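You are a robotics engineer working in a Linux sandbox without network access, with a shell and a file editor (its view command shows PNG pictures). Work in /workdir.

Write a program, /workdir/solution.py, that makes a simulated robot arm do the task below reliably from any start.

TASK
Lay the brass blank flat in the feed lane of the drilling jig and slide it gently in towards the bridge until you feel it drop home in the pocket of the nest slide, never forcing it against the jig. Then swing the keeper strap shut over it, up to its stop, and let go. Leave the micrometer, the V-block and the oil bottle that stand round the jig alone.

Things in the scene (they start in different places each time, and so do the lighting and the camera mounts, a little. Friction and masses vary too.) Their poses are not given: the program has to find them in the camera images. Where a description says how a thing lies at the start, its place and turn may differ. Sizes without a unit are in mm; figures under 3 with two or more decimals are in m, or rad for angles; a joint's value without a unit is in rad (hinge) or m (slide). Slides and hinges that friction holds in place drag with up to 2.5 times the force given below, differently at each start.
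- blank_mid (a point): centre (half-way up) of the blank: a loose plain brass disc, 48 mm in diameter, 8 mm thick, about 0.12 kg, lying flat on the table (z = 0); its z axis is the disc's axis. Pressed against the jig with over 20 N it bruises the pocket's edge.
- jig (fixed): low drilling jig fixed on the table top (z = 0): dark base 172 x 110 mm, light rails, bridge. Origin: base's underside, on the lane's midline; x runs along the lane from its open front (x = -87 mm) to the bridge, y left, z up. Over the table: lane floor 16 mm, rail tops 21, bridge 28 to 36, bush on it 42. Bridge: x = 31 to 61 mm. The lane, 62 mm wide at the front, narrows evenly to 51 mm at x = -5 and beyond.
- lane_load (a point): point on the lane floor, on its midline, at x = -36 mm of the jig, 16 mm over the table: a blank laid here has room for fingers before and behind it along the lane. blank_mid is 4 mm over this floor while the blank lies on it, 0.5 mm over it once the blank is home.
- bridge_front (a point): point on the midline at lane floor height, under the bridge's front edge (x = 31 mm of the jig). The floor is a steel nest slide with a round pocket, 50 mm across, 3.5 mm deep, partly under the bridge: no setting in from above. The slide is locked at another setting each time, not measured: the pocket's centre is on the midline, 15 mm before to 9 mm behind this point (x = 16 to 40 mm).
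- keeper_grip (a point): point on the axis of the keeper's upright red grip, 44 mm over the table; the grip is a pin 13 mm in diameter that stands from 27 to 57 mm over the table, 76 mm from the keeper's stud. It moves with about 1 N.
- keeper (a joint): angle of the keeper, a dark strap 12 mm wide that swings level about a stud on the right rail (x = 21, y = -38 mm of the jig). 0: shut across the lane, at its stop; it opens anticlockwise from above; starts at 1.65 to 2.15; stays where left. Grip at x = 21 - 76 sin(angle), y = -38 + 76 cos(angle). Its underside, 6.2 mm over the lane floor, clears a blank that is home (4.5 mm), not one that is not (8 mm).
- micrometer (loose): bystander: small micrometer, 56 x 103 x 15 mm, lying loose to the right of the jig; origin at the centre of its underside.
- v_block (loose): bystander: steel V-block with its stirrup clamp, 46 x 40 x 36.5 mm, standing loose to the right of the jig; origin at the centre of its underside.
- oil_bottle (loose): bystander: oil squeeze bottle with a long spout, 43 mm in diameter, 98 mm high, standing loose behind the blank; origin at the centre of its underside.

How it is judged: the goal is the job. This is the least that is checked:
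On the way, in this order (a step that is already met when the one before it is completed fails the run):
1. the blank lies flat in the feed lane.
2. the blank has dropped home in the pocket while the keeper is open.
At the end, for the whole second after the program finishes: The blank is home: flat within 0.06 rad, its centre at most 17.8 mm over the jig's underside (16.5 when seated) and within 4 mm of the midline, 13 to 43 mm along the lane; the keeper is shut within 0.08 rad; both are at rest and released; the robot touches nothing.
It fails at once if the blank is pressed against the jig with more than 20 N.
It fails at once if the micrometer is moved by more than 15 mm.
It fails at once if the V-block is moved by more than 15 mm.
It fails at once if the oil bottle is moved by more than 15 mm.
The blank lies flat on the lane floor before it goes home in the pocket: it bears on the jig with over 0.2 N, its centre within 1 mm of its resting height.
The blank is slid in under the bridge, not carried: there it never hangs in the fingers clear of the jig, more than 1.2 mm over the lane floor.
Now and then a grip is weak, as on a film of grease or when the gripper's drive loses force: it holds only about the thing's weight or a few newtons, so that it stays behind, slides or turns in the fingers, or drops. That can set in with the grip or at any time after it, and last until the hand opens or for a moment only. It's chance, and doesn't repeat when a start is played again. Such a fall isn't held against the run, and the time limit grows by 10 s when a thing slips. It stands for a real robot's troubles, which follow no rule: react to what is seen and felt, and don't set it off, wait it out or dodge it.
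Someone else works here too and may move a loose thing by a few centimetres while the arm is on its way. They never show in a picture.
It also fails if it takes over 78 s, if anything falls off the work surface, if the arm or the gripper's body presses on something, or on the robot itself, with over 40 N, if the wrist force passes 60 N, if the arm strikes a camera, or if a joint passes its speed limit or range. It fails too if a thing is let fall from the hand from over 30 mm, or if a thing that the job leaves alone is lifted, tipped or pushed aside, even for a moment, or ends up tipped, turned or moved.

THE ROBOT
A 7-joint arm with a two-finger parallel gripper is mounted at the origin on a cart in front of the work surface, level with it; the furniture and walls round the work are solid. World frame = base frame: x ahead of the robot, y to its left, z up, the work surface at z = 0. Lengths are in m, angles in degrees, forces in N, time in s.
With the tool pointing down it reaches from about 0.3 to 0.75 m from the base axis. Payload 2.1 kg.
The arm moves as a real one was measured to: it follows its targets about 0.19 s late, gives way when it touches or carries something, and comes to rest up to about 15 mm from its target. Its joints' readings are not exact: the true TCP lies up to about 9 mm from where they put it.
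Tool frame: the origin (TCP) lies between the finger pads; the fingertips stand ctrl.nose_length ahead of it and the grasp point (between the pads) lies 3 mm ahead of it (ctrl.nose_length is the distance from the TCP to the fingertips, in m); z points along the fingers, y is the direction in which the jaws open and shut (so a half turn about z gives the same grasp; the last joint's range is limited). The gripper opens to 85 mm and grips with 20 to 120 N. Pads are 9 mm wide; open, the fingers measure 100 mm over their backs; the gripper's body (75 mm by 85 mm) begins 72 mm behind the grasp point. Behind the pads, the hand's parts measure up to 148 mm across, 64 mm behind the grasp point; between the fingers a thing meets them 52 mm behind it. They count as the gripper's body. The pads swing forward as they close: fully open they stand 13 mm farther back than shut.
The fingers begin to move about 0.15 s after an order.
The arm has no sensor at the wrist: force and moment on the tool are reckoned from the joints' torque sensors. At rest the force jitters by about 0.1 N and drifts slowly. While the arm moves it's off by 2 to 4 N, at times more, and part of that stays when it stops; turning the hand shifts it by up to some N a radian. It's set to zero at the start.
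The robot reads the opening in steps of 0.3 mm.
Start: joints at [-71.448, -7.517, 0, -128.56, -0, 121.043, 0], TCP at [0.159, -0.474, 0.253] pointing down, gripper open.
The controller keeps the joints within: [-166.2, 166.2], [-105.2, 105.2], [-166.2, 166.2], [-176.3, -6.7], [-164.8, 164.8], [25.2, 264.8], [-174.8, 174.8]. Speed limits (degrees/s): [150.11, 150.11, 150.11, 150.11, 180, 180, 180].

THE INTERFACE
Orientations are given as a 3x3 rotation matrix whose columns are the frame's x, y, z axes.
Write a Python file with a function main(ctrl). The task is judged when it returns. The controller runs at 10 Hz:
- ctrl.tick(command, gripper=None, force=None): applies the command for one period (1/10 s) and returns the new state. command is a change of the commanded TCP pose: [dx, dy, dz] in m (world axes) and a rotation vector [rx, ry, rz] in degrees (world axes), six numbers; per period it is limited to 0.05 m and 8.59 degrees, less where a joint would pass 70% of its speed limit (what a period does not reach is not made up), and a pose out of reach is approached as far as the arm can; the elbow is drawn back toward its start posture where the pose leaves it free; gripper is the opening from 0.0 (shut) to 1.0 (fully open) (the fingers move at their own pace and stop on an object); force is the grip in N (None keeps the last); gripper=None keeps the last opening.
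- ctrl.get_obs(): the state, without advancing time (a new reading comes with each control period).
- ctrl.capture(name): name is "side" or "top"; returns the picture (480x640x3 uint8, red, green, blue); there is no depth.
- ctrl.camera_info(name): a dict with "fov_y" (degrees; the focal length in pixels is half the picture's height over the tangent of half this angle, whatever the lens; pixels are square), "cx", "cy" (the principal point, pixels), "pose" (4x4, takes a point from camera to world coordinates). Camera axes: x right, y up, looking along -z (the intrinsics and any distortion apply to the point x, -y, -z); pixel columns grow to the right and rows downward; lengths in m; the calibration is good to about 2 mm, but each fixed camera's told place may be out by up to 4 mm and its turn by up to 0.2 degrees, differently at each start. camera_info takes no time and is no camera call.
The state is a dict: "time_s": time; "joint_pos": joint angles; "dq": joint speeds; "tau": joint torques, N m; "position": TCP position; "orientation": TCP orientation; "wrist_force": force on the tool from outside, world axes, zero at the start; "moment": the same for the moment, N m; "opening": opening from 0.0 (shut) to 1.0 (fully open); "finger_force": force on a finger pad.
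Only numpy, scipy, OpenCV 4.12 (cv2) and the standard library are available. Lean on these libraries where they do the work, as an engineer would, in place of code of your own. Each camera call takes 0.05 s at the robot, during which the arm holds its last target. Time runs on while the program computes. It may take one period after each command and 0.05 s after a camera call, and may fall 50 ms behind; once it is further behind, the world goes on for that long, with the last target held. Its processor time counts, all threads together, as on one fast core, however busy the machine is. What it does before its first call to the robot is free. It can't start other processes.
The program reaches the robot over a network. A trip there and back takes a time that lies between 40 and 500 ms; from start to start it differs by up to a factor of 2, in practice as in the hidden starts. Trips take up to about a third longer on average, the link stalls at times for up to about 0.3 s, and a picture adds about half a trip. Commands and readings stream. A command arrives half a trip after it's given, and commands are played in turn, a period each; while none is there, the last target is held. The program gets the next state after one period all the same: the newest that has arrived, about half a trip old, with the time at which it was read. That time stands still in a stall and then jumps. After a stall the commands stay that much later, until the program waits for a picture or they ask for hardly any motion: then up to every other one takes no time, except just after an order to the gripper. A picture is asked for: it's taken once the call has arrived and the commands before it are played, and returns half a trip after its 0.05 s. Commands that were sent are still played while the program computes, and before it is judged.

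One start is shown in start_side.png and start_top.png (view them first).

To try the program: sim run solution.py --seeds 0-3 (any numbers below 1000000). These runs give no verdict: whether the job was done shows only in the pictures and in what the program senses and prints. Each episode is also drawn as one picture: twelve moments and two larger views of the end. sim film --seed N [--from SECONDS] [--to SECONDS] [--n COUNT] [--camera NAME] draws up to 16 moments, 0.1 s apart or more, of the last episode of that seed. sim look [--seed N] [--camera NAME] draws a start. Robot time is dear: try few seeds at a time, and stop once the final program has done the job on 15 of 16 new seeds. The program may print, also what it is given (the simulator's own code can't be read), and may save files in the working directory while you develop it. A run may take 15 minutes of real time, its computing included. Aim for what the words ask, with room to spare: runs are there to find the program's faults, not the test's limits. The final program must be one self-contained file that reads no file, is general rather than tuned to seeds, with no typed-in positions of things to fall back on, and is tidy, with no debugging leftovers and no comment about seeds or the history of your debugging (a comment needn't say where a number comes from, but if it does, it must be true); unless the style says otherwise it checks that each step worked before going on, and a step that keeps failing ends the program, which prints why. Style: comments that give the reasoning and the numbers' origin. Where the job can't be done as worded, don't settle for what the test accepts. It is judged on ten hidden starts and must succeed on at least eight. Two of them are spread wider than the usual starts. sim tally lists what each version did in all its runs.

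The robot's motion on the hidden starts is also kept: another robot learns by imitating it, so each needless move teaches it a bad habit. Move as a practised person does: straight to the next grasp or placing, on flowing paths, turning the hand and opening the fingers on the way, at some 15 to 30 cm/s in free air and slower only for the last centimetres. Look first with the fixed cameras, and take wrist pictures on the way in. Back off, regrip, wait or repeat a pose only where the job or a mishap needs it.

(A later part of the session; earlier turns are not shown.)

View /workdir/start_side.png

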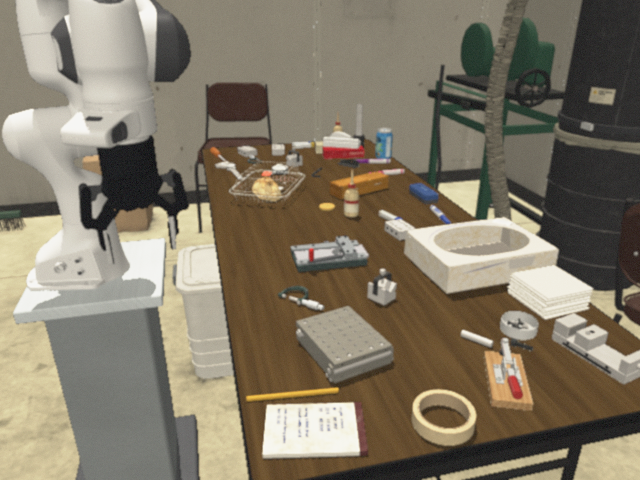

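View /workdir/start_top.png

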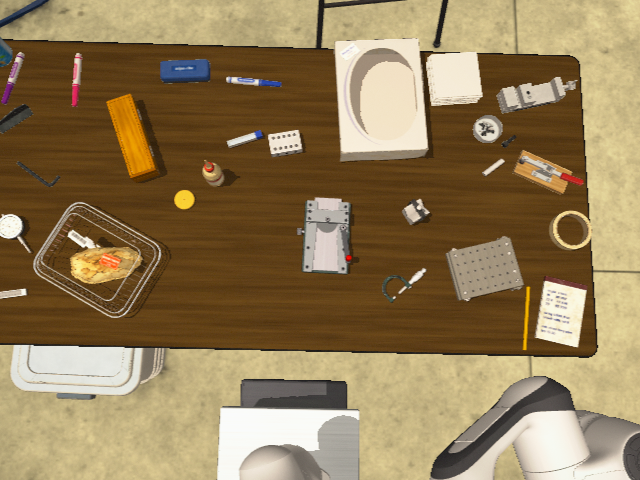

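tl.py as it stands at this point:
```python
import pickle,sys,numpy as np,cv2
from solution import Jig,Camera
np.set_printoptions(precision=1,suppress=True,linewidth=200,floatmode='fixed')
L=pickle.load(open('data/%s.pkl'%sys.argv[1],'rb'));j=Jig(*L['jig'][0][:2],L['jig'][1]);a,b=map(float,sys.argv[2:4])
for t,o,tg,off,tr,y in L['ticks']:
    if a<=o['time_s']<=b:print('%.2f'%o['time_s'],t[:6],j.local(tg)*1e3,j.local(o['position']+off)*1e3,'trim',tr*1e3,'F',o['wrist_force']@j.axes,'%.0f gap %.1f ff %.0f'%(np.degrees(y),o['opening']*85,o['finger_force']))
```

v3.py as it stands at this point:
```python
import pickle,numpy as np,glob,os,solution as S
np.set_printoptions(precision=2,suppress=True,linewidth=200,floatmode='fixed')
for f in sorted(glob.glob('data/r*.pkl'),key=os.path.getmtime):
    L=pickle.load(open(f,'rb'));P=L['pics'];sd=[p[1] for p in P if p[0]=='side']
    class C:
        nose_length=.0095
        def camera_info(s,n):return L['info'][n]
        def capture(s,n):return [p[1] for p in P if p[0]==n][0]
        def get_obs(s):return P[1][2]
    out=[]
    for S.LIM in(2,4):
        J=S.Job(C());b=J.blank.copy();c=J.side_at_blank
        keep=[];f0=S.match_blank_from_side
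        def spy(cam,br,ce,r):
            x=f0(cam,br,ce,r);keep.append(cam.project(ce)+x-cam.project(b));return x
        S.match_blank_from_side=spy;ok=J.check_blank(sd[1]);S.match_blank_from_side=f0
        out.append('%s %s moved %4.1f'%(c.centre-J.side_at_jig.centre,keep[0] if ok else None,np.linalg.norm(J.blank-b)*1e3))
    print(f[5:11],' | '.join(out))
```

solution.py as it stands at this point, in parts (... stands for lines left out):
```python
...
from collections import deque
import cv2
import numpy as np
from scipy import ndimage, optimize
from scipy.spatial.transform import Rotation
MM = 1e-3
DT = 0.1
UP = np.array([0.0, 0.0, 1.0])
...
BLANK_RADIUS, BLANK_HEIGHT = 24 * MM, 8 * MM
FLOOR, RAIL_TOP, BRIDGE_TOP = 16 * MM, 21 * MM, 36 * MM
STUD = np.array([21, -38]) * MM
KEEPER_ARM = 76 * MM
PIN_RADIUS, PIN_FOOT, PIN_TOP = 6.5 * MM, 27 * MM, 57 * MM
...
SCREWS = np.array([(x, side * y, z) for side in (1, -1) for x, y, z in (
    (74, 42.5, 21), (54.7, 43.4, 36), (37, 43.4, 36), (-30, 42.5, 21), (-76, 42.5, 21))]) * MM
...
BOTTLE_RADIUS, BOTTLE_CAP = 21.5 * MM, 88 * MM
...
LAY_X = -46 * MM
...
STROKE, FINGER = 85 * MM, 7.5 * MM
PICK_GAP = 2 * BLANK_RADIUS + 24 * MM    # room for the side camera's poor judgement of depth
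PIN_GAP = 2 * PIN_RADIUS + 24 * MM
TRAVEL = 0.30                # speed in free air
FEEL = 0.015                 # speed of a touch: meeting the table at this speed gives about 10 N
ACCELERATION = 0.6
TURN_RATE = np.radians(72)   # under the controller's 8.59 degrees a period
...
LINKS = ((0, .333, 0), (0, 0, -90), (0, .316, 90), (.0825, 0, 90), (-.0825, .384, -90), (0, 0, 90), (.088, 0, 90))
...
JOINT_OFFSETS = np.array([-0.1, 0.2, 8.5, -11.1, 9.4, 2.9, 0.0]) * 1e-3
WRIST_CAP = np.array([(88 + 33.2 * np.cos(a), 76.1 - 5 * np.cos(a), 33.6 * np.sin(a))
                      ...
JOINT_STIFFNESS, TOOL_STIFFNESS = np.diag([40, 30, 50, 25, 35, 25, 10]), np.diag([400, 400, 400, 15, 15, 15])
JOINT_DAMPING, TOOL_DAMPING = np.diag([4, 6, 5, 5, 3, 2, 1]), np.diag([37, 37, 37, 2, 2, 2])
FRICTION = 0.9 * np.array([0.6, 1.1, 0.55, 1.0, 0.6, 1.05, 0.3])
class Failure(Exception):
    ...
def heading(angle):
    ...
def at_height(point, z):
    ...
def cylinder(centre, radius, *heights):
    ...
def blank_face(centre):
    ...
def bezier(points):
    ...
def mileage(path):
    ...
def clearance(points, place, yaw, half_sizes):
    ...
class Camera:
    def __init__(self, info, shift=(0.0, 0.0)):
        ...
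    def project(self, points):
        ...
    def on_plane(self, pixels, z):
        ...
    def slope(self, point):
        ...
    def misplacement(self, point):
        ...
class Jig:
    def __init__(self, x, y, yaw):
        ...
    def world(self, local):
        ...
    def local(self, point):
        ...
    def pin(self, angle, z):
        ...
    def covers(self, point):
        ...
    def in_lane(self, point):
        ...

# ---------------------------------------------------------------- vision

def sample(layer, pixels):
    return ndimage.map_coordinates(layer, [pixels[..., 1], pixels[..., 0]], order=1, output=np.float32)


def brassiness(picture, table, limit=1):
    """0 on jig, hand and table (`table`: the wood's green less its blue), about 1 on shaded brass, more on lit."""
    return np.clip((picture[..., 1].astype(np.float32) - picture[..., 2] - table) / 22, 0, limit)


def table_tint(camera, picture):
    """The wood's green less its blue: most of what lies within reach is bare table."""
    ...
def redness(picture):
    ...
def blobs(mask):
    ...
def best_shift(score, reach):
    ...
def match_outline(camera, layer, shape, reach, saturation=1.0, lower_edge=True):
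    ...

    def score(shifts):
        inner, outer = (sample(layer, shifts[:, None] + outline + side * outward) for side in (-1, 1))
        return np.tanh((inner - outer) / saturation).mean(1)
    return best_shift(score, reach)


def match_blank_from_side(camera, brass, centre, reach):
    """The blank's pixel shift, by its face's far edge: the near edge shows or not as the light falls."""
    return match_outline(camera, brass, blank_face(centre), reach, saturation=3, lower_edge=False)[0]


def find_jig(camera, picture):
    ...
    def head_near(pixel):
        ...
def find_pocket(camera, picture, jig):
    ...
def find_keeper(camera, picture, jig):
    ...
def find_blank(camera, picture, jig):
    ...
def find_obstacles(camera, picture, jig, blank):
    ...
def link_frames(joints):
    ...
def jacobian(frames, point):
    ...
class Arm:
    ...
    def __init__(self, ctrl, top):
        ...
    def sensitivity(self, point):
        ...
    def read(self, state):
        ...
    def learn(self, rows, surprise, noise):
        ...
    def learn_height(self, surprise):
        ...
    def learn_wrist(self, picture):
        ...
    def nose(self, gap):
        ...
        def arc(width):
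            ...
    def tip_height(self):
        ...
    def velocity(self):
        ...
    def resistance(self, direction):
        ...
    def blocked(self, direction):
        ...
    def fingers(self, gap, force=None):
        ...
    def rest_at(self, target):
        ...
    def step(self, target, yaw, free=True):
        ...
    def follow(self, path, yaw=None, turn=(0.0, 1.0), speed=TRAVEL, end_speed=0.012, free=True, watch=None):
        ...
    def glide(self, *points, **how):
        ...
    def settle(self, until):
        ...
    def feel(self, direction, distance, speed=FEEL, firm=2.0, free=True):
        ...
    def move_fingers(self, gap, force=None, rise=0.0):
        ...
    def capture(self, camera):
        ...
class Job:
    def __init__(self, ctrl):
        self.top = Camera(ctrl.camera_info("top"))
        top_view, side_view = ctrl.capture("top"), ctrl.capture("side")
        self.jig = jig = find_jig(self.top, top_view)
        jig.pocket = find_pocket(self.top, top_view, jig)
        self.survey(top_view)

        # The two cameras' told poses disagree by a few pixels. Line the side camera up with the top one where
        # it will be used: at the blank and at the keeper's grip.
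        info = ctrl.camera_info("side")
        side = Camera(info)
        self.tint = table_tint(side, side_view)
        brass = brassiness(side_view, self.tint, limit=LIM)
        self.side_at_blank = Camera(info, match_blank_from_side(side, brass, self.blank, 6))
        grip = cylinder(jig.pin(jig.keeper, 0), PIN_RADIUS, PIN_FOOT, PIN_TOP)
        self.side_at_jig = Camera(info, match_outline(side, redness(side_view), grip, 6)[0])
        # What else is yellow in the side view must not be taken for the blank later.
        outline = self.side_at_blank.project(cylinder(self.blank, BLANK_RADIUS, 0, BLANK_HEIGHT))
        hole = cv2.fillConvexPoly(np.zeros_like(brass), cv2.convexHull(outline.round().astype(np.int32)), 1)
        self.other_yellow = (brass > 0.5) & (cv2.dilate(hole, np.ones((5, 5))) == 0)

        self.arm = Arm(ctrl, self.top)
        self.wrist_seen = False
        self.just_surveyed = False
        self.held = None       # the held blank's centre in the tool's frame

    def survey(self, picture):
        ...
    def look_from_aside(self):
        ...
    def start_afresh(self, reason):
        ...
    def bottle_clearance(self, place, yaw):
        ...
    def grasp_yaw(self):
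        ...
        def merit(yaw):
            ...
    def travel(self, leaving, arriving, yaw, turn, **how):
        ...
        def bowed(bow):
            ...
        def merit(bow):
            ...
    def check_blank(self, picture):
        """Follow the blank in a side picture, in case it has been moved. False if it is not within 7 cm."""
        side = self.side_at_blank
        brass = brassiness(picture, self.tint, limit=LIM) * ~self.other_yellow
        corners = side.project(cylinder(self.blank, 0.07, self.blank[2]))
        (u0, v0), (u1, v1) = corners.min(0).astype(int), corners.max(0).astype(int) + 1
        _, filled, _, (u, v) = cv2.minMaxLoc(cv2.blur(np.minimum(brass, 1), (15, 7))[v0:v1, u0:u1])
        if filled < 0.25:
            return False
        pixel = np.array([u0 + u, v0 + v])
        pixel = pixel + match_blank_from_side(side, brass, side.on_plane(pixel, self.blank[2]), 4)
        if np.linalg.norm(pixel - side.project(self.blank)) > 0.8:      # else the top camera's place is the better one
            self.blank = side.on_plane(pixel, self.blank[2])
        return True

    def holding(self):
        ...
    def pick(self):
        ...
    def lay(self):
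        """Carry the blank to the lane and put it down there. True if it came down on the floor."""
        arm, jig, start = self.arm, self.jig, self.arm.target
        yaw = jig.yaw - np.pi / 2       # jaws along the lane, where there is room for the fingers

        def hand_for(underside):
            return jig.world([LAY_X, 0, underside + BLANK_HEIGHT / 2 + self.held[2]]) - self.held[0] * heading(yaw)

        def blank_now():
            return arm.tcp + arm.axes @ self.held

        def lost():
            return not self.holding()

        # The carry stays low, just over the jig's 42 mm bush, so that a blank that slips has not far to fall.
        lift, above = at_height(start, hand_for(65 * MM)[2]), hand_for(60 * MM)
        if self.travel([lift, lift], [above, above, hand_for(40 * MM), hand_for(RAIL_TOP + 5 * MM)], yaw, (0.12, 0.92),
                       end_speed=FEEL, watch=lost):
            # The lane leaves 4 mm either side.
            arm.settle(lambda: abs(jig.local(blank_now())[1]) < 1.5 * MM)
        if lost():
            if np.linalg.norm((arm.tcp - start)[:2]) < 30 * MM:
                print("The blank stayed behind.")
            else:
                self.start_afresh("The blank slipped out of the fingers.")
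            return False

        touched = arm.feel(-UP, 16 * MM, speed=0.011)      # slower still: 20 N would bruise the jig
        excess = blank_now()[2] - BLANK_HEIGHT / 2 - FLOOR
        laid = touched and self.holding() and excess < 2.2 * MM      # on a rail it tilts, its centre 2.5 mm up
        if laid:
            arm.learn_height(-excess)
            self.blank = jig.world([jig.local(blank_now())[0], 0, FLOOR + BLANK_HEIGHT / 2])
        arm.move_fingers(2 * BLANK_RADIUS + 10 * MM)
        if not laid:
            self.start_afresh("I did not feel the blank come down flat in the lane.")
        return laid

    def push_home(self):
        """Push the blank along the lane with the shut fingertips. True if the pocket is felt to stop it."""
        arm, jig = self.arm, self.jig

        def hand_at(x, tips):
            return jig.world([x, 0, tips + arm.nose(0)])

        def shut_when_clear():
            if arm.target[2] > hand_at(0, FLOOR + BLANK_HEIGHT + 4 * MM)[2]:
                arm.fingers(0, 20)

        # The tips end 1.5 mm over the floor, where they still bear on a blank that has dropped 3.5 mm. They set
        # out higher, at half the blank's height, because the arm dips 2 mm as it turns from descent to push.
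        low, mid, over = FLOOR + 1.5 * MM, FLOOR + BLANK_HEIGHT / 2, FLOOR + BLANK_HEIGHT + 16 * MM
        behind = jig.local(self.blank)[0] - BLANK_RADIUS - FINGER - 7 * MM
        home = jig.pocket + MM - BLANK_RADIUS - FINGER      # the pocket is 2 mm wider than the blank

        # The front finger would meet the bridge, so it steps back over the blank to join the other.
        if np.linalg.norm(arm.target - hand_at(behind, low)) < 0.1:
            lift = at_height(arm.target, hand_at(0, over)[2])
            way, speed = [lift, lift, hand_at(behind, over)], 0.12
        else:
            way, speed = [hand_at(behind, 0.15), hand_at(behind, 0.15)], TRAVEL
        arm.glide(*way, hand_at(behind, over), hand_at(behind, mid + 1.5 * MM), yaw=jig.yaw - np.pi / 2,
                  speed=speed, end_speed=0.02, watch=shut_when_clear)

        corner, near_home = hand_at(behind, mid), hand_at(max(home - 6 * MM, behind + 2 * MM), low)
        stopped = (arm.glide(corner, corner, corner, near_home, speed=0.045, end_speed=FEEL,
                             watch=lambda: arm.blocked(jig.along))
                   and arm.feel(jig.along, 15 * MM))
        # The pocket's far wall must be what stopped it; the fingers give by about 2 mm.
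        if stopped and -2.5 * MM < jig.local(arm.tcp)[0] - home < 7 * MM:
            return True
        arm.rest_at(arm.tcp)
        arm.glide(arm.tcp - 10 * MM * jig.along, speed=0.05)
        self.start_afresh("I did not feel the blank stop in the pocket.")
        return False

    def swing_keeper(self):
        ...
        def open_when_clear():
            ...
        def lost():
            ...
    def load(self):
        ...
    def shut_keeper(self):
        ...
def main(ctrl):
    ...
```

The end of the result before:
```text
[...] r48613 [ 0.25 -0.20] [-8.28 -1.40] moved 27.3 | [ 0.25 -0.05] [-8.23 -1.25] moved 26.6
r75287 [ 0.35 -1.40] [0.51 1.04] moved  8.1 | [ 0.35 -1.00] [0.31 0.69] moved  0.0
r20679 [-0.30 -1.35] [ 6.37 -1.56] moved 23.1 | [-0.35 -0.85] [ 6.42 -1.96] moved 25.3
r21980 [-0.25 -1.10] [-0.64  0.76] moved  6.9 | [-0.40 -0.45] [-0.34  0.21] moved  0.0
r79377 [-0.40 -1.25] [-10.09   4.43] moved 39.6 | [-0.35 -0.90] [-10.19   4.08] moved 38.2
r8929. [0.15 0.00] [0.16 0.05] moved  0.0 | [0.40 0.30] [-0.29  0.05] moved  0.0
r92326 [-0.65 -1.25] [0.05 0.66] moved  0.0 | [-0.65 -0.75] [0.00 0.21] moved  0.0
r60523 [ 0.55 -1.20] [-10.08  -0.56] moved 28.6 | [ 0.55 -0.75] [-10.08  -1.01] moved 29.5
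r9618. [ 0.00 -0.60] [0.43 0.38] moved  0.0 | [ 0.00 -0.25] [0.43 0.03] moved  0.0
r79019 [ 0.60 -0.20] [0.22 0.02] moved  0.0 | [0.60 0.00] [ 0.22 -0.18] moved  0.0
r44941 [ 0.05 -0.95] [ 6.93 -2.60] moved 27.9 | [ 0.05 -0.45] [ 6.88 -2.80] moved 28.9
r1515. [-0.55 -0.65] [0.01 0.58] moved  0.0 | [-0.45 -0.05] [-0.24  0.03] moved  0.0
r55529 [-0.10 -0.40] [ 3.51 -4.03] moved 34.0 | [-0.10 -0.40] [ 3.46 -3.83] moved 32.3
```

```bash
cd /workdir && python3 - <<'E'
s=open('solution.py').read()
def rep(a,b):
    global s
    assert s.count(a)==1,a
    s=s.replace(a,b)
rep("def match_blank_from_side(camera, brass, centre","def match_blank_from_side(camera, picture, centre")
rep("match_outline(camera, brass, blank_face(centre), reach, saturation=3, lower_edge=False)","match_outline(camera, picture[..., 1] / 255, blank_face(centre), reach, lower_edge=False)")
rep("brassiness(side_view, self.tint, limit=LIM)","brassiness(side_view, self.tint)")
rep("match_blank_from_side(side, brass, self.blank, 6)","match_blank_from_side(side, side_view, self.blank, 6)")
rep("brassiness(picture, self.tint, limit=LIM)","brassiness(picture, self.tint)")
rep("cv2.blur(np.minimum(brass, 1), (15, 7))","cv2.blur(brass, (15, 7))")
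rep("match_blank_from_side(side, brass, side","match_blank_from_side(side, picture, side")
rep('''def brassiness(picture, table, limit=1):
    """0 on jig, hand and table (`table`: the wood's green less its blue), about 1 on shaded brass, more on lit."""''','''def brassiness(picture, table):
    """0 on jig, hand and table (`table`: the wood's green less its blue), about 1 on brass, even in shade."""''')
rep("/ 22, 0, limit)","/ 22, 0, 1)")
open('solution.py','w').write(s)
E
sed -i 's/for S.LIM in(2,4)/for _ in(1,)/' v3.py; python3 v3.py; cat vtest.py | head -30
```

```text
r70648 [ 0.45 -0.65] [-0.69  0.04] moved  0.0
r93145 [-0.65 -0.45] [-0.20  0.49] moved  0.0
r93162 [1.00 0.40] [-5.59 -2.46] moved 26.3
r10945 [-1.20 -0.40] [ 0.38 -0.19] moved  0.0
r38332 [ 0.30 -0.80] [6.46 0.55] moved 20.0
r35497 [0.10 0.15] [ 0.02 -0.00] moved  0.0
r11373 [ 0.10 -0.05] [0.03 0.20] moved  0.0
r48853 [-0.50 -0.15] [0.06 0.03] moved  0.0
r38011 [-0.30  0.35] [ 2.32 -2.24] moved 18.0
r73454 [-0.05  0.20] [-0.12  0.09] moved  0.0
r12205 [ 0.15 -1.15] [-5.08  1.70] moved 21.6
r48613 [0.25 0.00] [-8.28 -1.20] moved 26.6
r75287 [ 0.35 -1.00] [0.01 0.29] moved  0.0
r20679 [-0.35 -0.80] [ 6.27 -2.11] moved 25.8
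r21980 [-0.40 -0.40] [-0.24  0.16] moved  0.0
r79377 [-0.50 -0.90] [-10.39   3.53] moved 36.3
r8929. [0.20 0.35] [ 0.16 -0.00] moved  0.0
r92326 [-0.70 -0.65] [0.45 0.01] moved  0.0
r60523 [ 0.55 -0.70] [-10.08  -1.51] moved 30.9
r9618. [ 0.00 -0.20] [-0.02 -0.07] moved  0.0
r79019 [ 0.55 -0.05] [-0.03 -0.13] moved  0.0
r44941 [ 0.05 -0.35] [ 6.73 -2.85] moved 28.9
r1515. [-0.70 -0.05] [ 0.01 -0.12] moved  0.0
r55529 [-0.25 -0.50] [ 3.71 -3.78] moved 32.1
from common import D,pickle
from solution import *
import old1,glob,time
np.set_printoptions(precision=2,suppress=True,linewidth=200)
o0=pickle.load(open('data/e1.pkl','rb'))[1]['start'][2]
class C:
    nose_length=.022
    def __init__(s,d):s.d=d
    def camera_info(s,n):return s.d[n+'_info']
    def capture(s,n):return s.d[n]
    def get_obs(s):return o0
for d in D:
    t=time.time();J=Job(C(d));t=time.time()-t;O=old1.Job(C(d));u,v=J.top.project(J.blank).round().astype(int)
    print('%.2fs'%t,'blank diff',(J.blank-O.blank)[:2]*1e3,'side b',J.side_at_blank.centre-O.side_at_table.centre,'side j',J.side_at_jig.centre-O.side_at_jig.centre,'tint',table_tint(J.top,d['top']),J.tint,d['top'][v+3,u])
for f in 'r70648 r48853 r35497 r11373 r38011 r12205 r73454 r93145 r38332 r93162 r10945'.split():
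    L=pickle.load(open('data/%s.pkl'%f,'rb'));J=Job(C(dict(top=L['pics'][0][1],side=L['pics'][1][1],top_info=L['info']['top'],side_info=L['info']['side'])))
    sp=[p for p in L['pics'] if p[0]=='side'];b=J.blank.copy();J.blank=b+[.01,0,0];ok=J.check_blank(sp[1][1]);s=J.side_at_blank
    old=[e for e in L['jobs'] if e[0]=='look_at_blank'];old=old[0][2]['blank'] if old else b
    print(f,ok,'px',s.project(J.blank)-s.project(b),'mm',(J.blank-b)[:2]*1e3,'old',(old-b)[:2]*1e3,'keeper %.3f'%find_keeper(J.side_at_jig,sp[-1][1],J.jig),end=' ')
    tp=[p for p in L['pics'] if p[0]=='top+']
    if tp:
        a=J.arm
        for p in tp[:2]:a.read(p[2]);o=a.offset;e=a.errors.copy();print(a.learn_wrist(p[1]),(a.offset-o)*1e3,end=' ')
    tp=[p for p in L['pics'][2:] if p[0]=='top']
    if f!='r70648':print(J.jig.local(find_blank(J.top,tp[-1][1],J.jig))*1e3,end='')
    print()
```

```bash
cd /workdir && python3 - <<'E'
s=open('solution.py').read()
a='''        if laid:
            arm.learn_height(-excess)
'''
b='''        if laid:
            if excess > -2.2 * MM:      # else it sat higher in the fingers than I thought, as after a tilted pick
                arm.learn_height(-excess)
'''
assert a in s;open('solution.py','w').write(s.replace(a,b))
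E
. mk.sh; mk 0 0; sim run dev.py --seeds 117,109; python3 tl.py r55529 5.8 7.5 | cut -c1-150
```

```text
seed 117: ran (24.61 s, 0.2 s of it while the program computed)
  peaks (forces smoothed over 0.04 s; joint_speed as a share of its limit): {'wrist_N': 13.98, 'joint_speed': 0.46}; upsets: ['blank was moved 29 mm at 3.0 s']
  printed:
      4.5 check_blank True blank [415.7 285.6   4. ]
      4.8 learn None surprise [-0.8, 0.0] offset [-7.5  3.3 -3.3]
      6.5 learn None surprise 0.33 offset [-7.8  3.6 -2.6]
      7.2 pick True gap 44.6 tips 0.7 held [-1.9  0.  16.4] yaw 29
     11.7 learn None surprise 0.71 offset [-5.   6.3 -3.1]
     12.1 lay True blank [-46.2   0.3  19.4]
     16.2 push_home True tcp [ 2.2  0.1 39.3] tips 1.1 past 4.7
     23.2 swing_keeper True angle 0.001
    The blank is home and the keeper is shut.
    data/r55529.pkl
seed 109: ran (24.53 s, 0.2 s of it while the program computed)
  peaks (forces smoothed over 0.04 s; joint_speed as a share of its limit): {'wrist_N': 13.47, 'joint_speed': 0.45}
  printed:
      4.5 check_blank True blank [392.3 298.7   4. ]
      4.8 learn None surprise [3.75, 0.95] offset [-9.3 -4.9 -3.5]
      6.3 learn None surprise 0.63 offset [-9.3 -5.1 -2.7]
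      7.0 pick True gap 44.9 tips 0.7 held [-1.1  0.  16.3] yaw 40
     11.6 learn None surprise 0.37 offset [-6.7 -0.6 -3.4]
     12.0 lay True blank [-46.3   0.6  19.6]
     16.1 push_home True tcp [ 2.7  1.1 39.3] tips 1.1 past 2.9
     23.2 swing_keeper True angle -0.001
    The blank is home and the keeper is shut.
    data/r79019.pkl
seed 109 drawn, picture: /workdir/pics/film_58_109.png
seed 117 drawn, picture: /workdir/pics/film_58_117.png
2 run
5.80 pick [-139.8  296.8   19.2] [-142.8  295.9   24.7] trim [0.8 0.9 1.1] F [-1.6  4.0  0.5] 29 gap 72.1 ff 0
5.90 feel [-139.8  296.8   17.7] [-142.5  295.6   20.4] trim [0.9 0.9 1.1] F [-2.4  3.9  1.7] 29 gap 72.1 ff 0
6.00 feel [-139.8  296.8   16.2] [-141.6  295.1   17.9] trim [1.0 1.0 1.1] F [-3.5  4.8  1.1] 29 gap 72.1 ff 0
6.10 feel [-139.8  296.8   14.7] [-140.5  294.4   16.5] trim [1.2 1.1 1.1] F [-2.7  4.5  1.6] 29 gap 72.1 ff 0
6.20 feel [-139.8  296.8   13.2] [-139.9  294.1   15.6] trim [1.3 1.3 1.1] F [-3.2  4.3  1.2] 29 gap 72.1 ff 0
6.29 feel [-139.8  296.8   11.7] [-139.6  294.0   14.8] trim [1.3 1.7 1.1] F [-2.8  4.0  1.2] 29 gap 72.1 ff 0
6.40 feel [-139.8  296.8   10.2] [-139.0  293.8   13.6] trim [1.3 2.1 1.1] F [-2.9  4.4  0.7] 29 gap 72.1 ff 0
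6.50 feel [-139.8  296.8    8.7] [-138.8  293.9   12.9] trim [1.2 2.5 1.1] F [-6.2 -0.3  8.4] 29 gap 72.1 ff 4
6.60 move_f [-138.6  293.9   16.0] [-138.6  293.9   13.2] trim [1.2 2.5 1.1] F [-7.2  0.2 12.6] 29 gap 72.1 ff 6
6.70 move_f [-138.6  293.9   19.0] [-138.7  294.0   13.3] trim [1.2 2.5 1.1] F [-7.0 -0.5 13.3] 29 gap 72.1 ff 6
6.79 move_f [-138.6  293.9   19.0] [-138.5  293.9   13.6] trim [1.2 2.5 1.1] F [-1.9  4.5  0.5] 29 gap 72.1 ff 0
6.90 move_f [-138.6  293.9   19.0] [-138.1  294.4   14.7] trim [1.2 2.5 1.1] F [-2.5  5.0 -0.2] 29 gap 69.4 ff 0
7.00 move_f [-138.6  293.9   19.0] [-139.0  297.8   17.8] trim [1.2 2.5 1.1] F [-2.7  5.4 -0.9] 29 gap 55.0 ff 0
7.10 move_f [-138.6  293.9   19.0] [-138.3  298.5   20.3] trim [1.2 2.5 1.1] F [-2.4  5.8 -1.8] 29 gap 44.6 ff 43
7.19 move_f [-138.6  293.9   19.0] [-137.7  296.9   20.4] trim [1.2 2.5 1.1] F [-2.1  4.9 -1.8] 29 gap 44.6 ff 43
7.29 lay [-138.6  293.9   25.0] [-137.5  295.2   19.7] trim [1.1 2.2 0.9] F [-1.6  6.1 -0.2] 29 gap 44.6 ff 43
7.39 lay [-138.5  293.5   37.0] [-137.5  294.9   19.7] trim [1.0 2.1 0.9] F [-1.4  5.4  1.6] 29 gap 44.6 ff 44
7.49 lay [-137.3  289.8   53.4] [-137.7  294.5   19.8] trim [1.0 2.1 0.9] F [-1.3  4.7 -1.2] 29 gap 44.6 ff 43
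```

```bash
cd /workdir && python3 - <<'E'
s=open('solution.py').read()
a='''        # The pocket's far wall must be what stopped it; the fingers give by about 2 mm.
        if stopped and -2.5 * MM < jig.local(arm.tcp)[0] - home < 7 * MM:
'''
b='''        # The pocket's far wall must be what stopped it. That stop is felt 1 to 5 mm beyond its nominal place.
        if stopped and abs(jig.local(arm.tcp)[0] - home - 3 * MM) < 5 * MM:
'''
assert a in s;open('solution.py','w').write(s.replace(a,b))
E
python3 -m pyflakes solution.py 2>&1 | head; awk 'length>120' solution.py; sim run solution.py --seeds 120-127
```

```text
seed 120: ran (24.45 s, 0.18 s of it while the program computed)
  peaks (forces smoothed over 0.04 s; joint_speed as a share of its limit): {'wrist_N': 13.09, 'joint_speed': 0.47}
  printed:
    The blank is home and the keeper is shut.
seed 121: ran (24.33 s, 0.19 s of it while the program computed)
  peaks (forces smoothed over 0.04 s; joint_speed as a share of its limit): {'wrist_N': 11.24, 'joint_speed': 0.46}; upsets: ['blank was moved 15 mm at 3.3 s']
  printed:
    The blank is home and the keeper is shut.
seed 122: ran (24.86 s, 0.2 s of it while the program computed)
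  peaks (forces smoothed over 0.04 s; joint_speed as a share of its limit): {'wrist_N': 12.33, 'joint_speed': 0.46}; upsets: ['blank was moved 25 mm at 3.3 s']
  printed:
    The blank is home and the keeper is shut.
seed 123: ran (23.61 s, 0.17 s of it while the program computed)
  peaks (forces smoothed over 0.04 s; joint_speed as a share of its limit): {'wrist_N': 11.19, 'joint_speed': 0.44}; upsets: ['blank was moved 18 mm at 3.0 s']
  printed:
    The blank is home and the keeper is shut.
seed 124: ran (23.6 s, 0.17 s of it while the program computed)
  peaks (forces smoothed over 0.04 s; joint_speed as a share of its limit): {'wrist_N': 11.15, 'joint_speed': 0.44}
  printed:
    The blank is home and the keeper is shut.
seed 125: ran (24.73 s, 0.14 s of it while the program computed)
  peaks (forces smoothed over 0.04 s; joint_speed as a share of its limit): {'wrist_N': 9.09, 'joint_speed': 0.44}; upsets: ['blank was moved 32 mm at 3.4 s']
  printed:
    The blank is home and the keeper is shut.
seed 126: ran (25.3 s, 0.17 s of it while the program computed)
  peaks (forces smoothed over 0.04 s; joint_speed as a share of its limit): {'wrist_N': 12.87, 'joint_speed': 0.45}; upsets: ['blank was moved 18 mm at 3.6 s']
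  printed:
    The blank is home and the keeper is shut.
seed 127: ran (34.04 s, 0.17 s of it while the program computed)
  peaks (forces smoothed over 0.04 s; joint_speed as a share of its limit): {'wrist_N': 12.32, 'joint_speed': 0.47}
  printed:
    I did not feel the blank come down flat in the lane.
    The blank is home and the keeper is shut.
seed 120 drawn, picture: /workdir/pics/film_66_120.png
seed 121 drawn, picture: /workdir/pics/film_66_121.png
seed 122 drawn, picture: /workdir/pics/film_66_122.png
seed 123 drawn, picture: /workdir/pics/film_66_123.png
seed 124 drawn, picture: /workdir/pics/film_66_124.png
seed 125 drawn, picture: /workdir/pics/film_66_125.png
seed 126 drawn, picture: /workdir/pics/film_66_126.png
seed 127 drawn, picture: /workdir/pics/film_66_127.png
8 run
```

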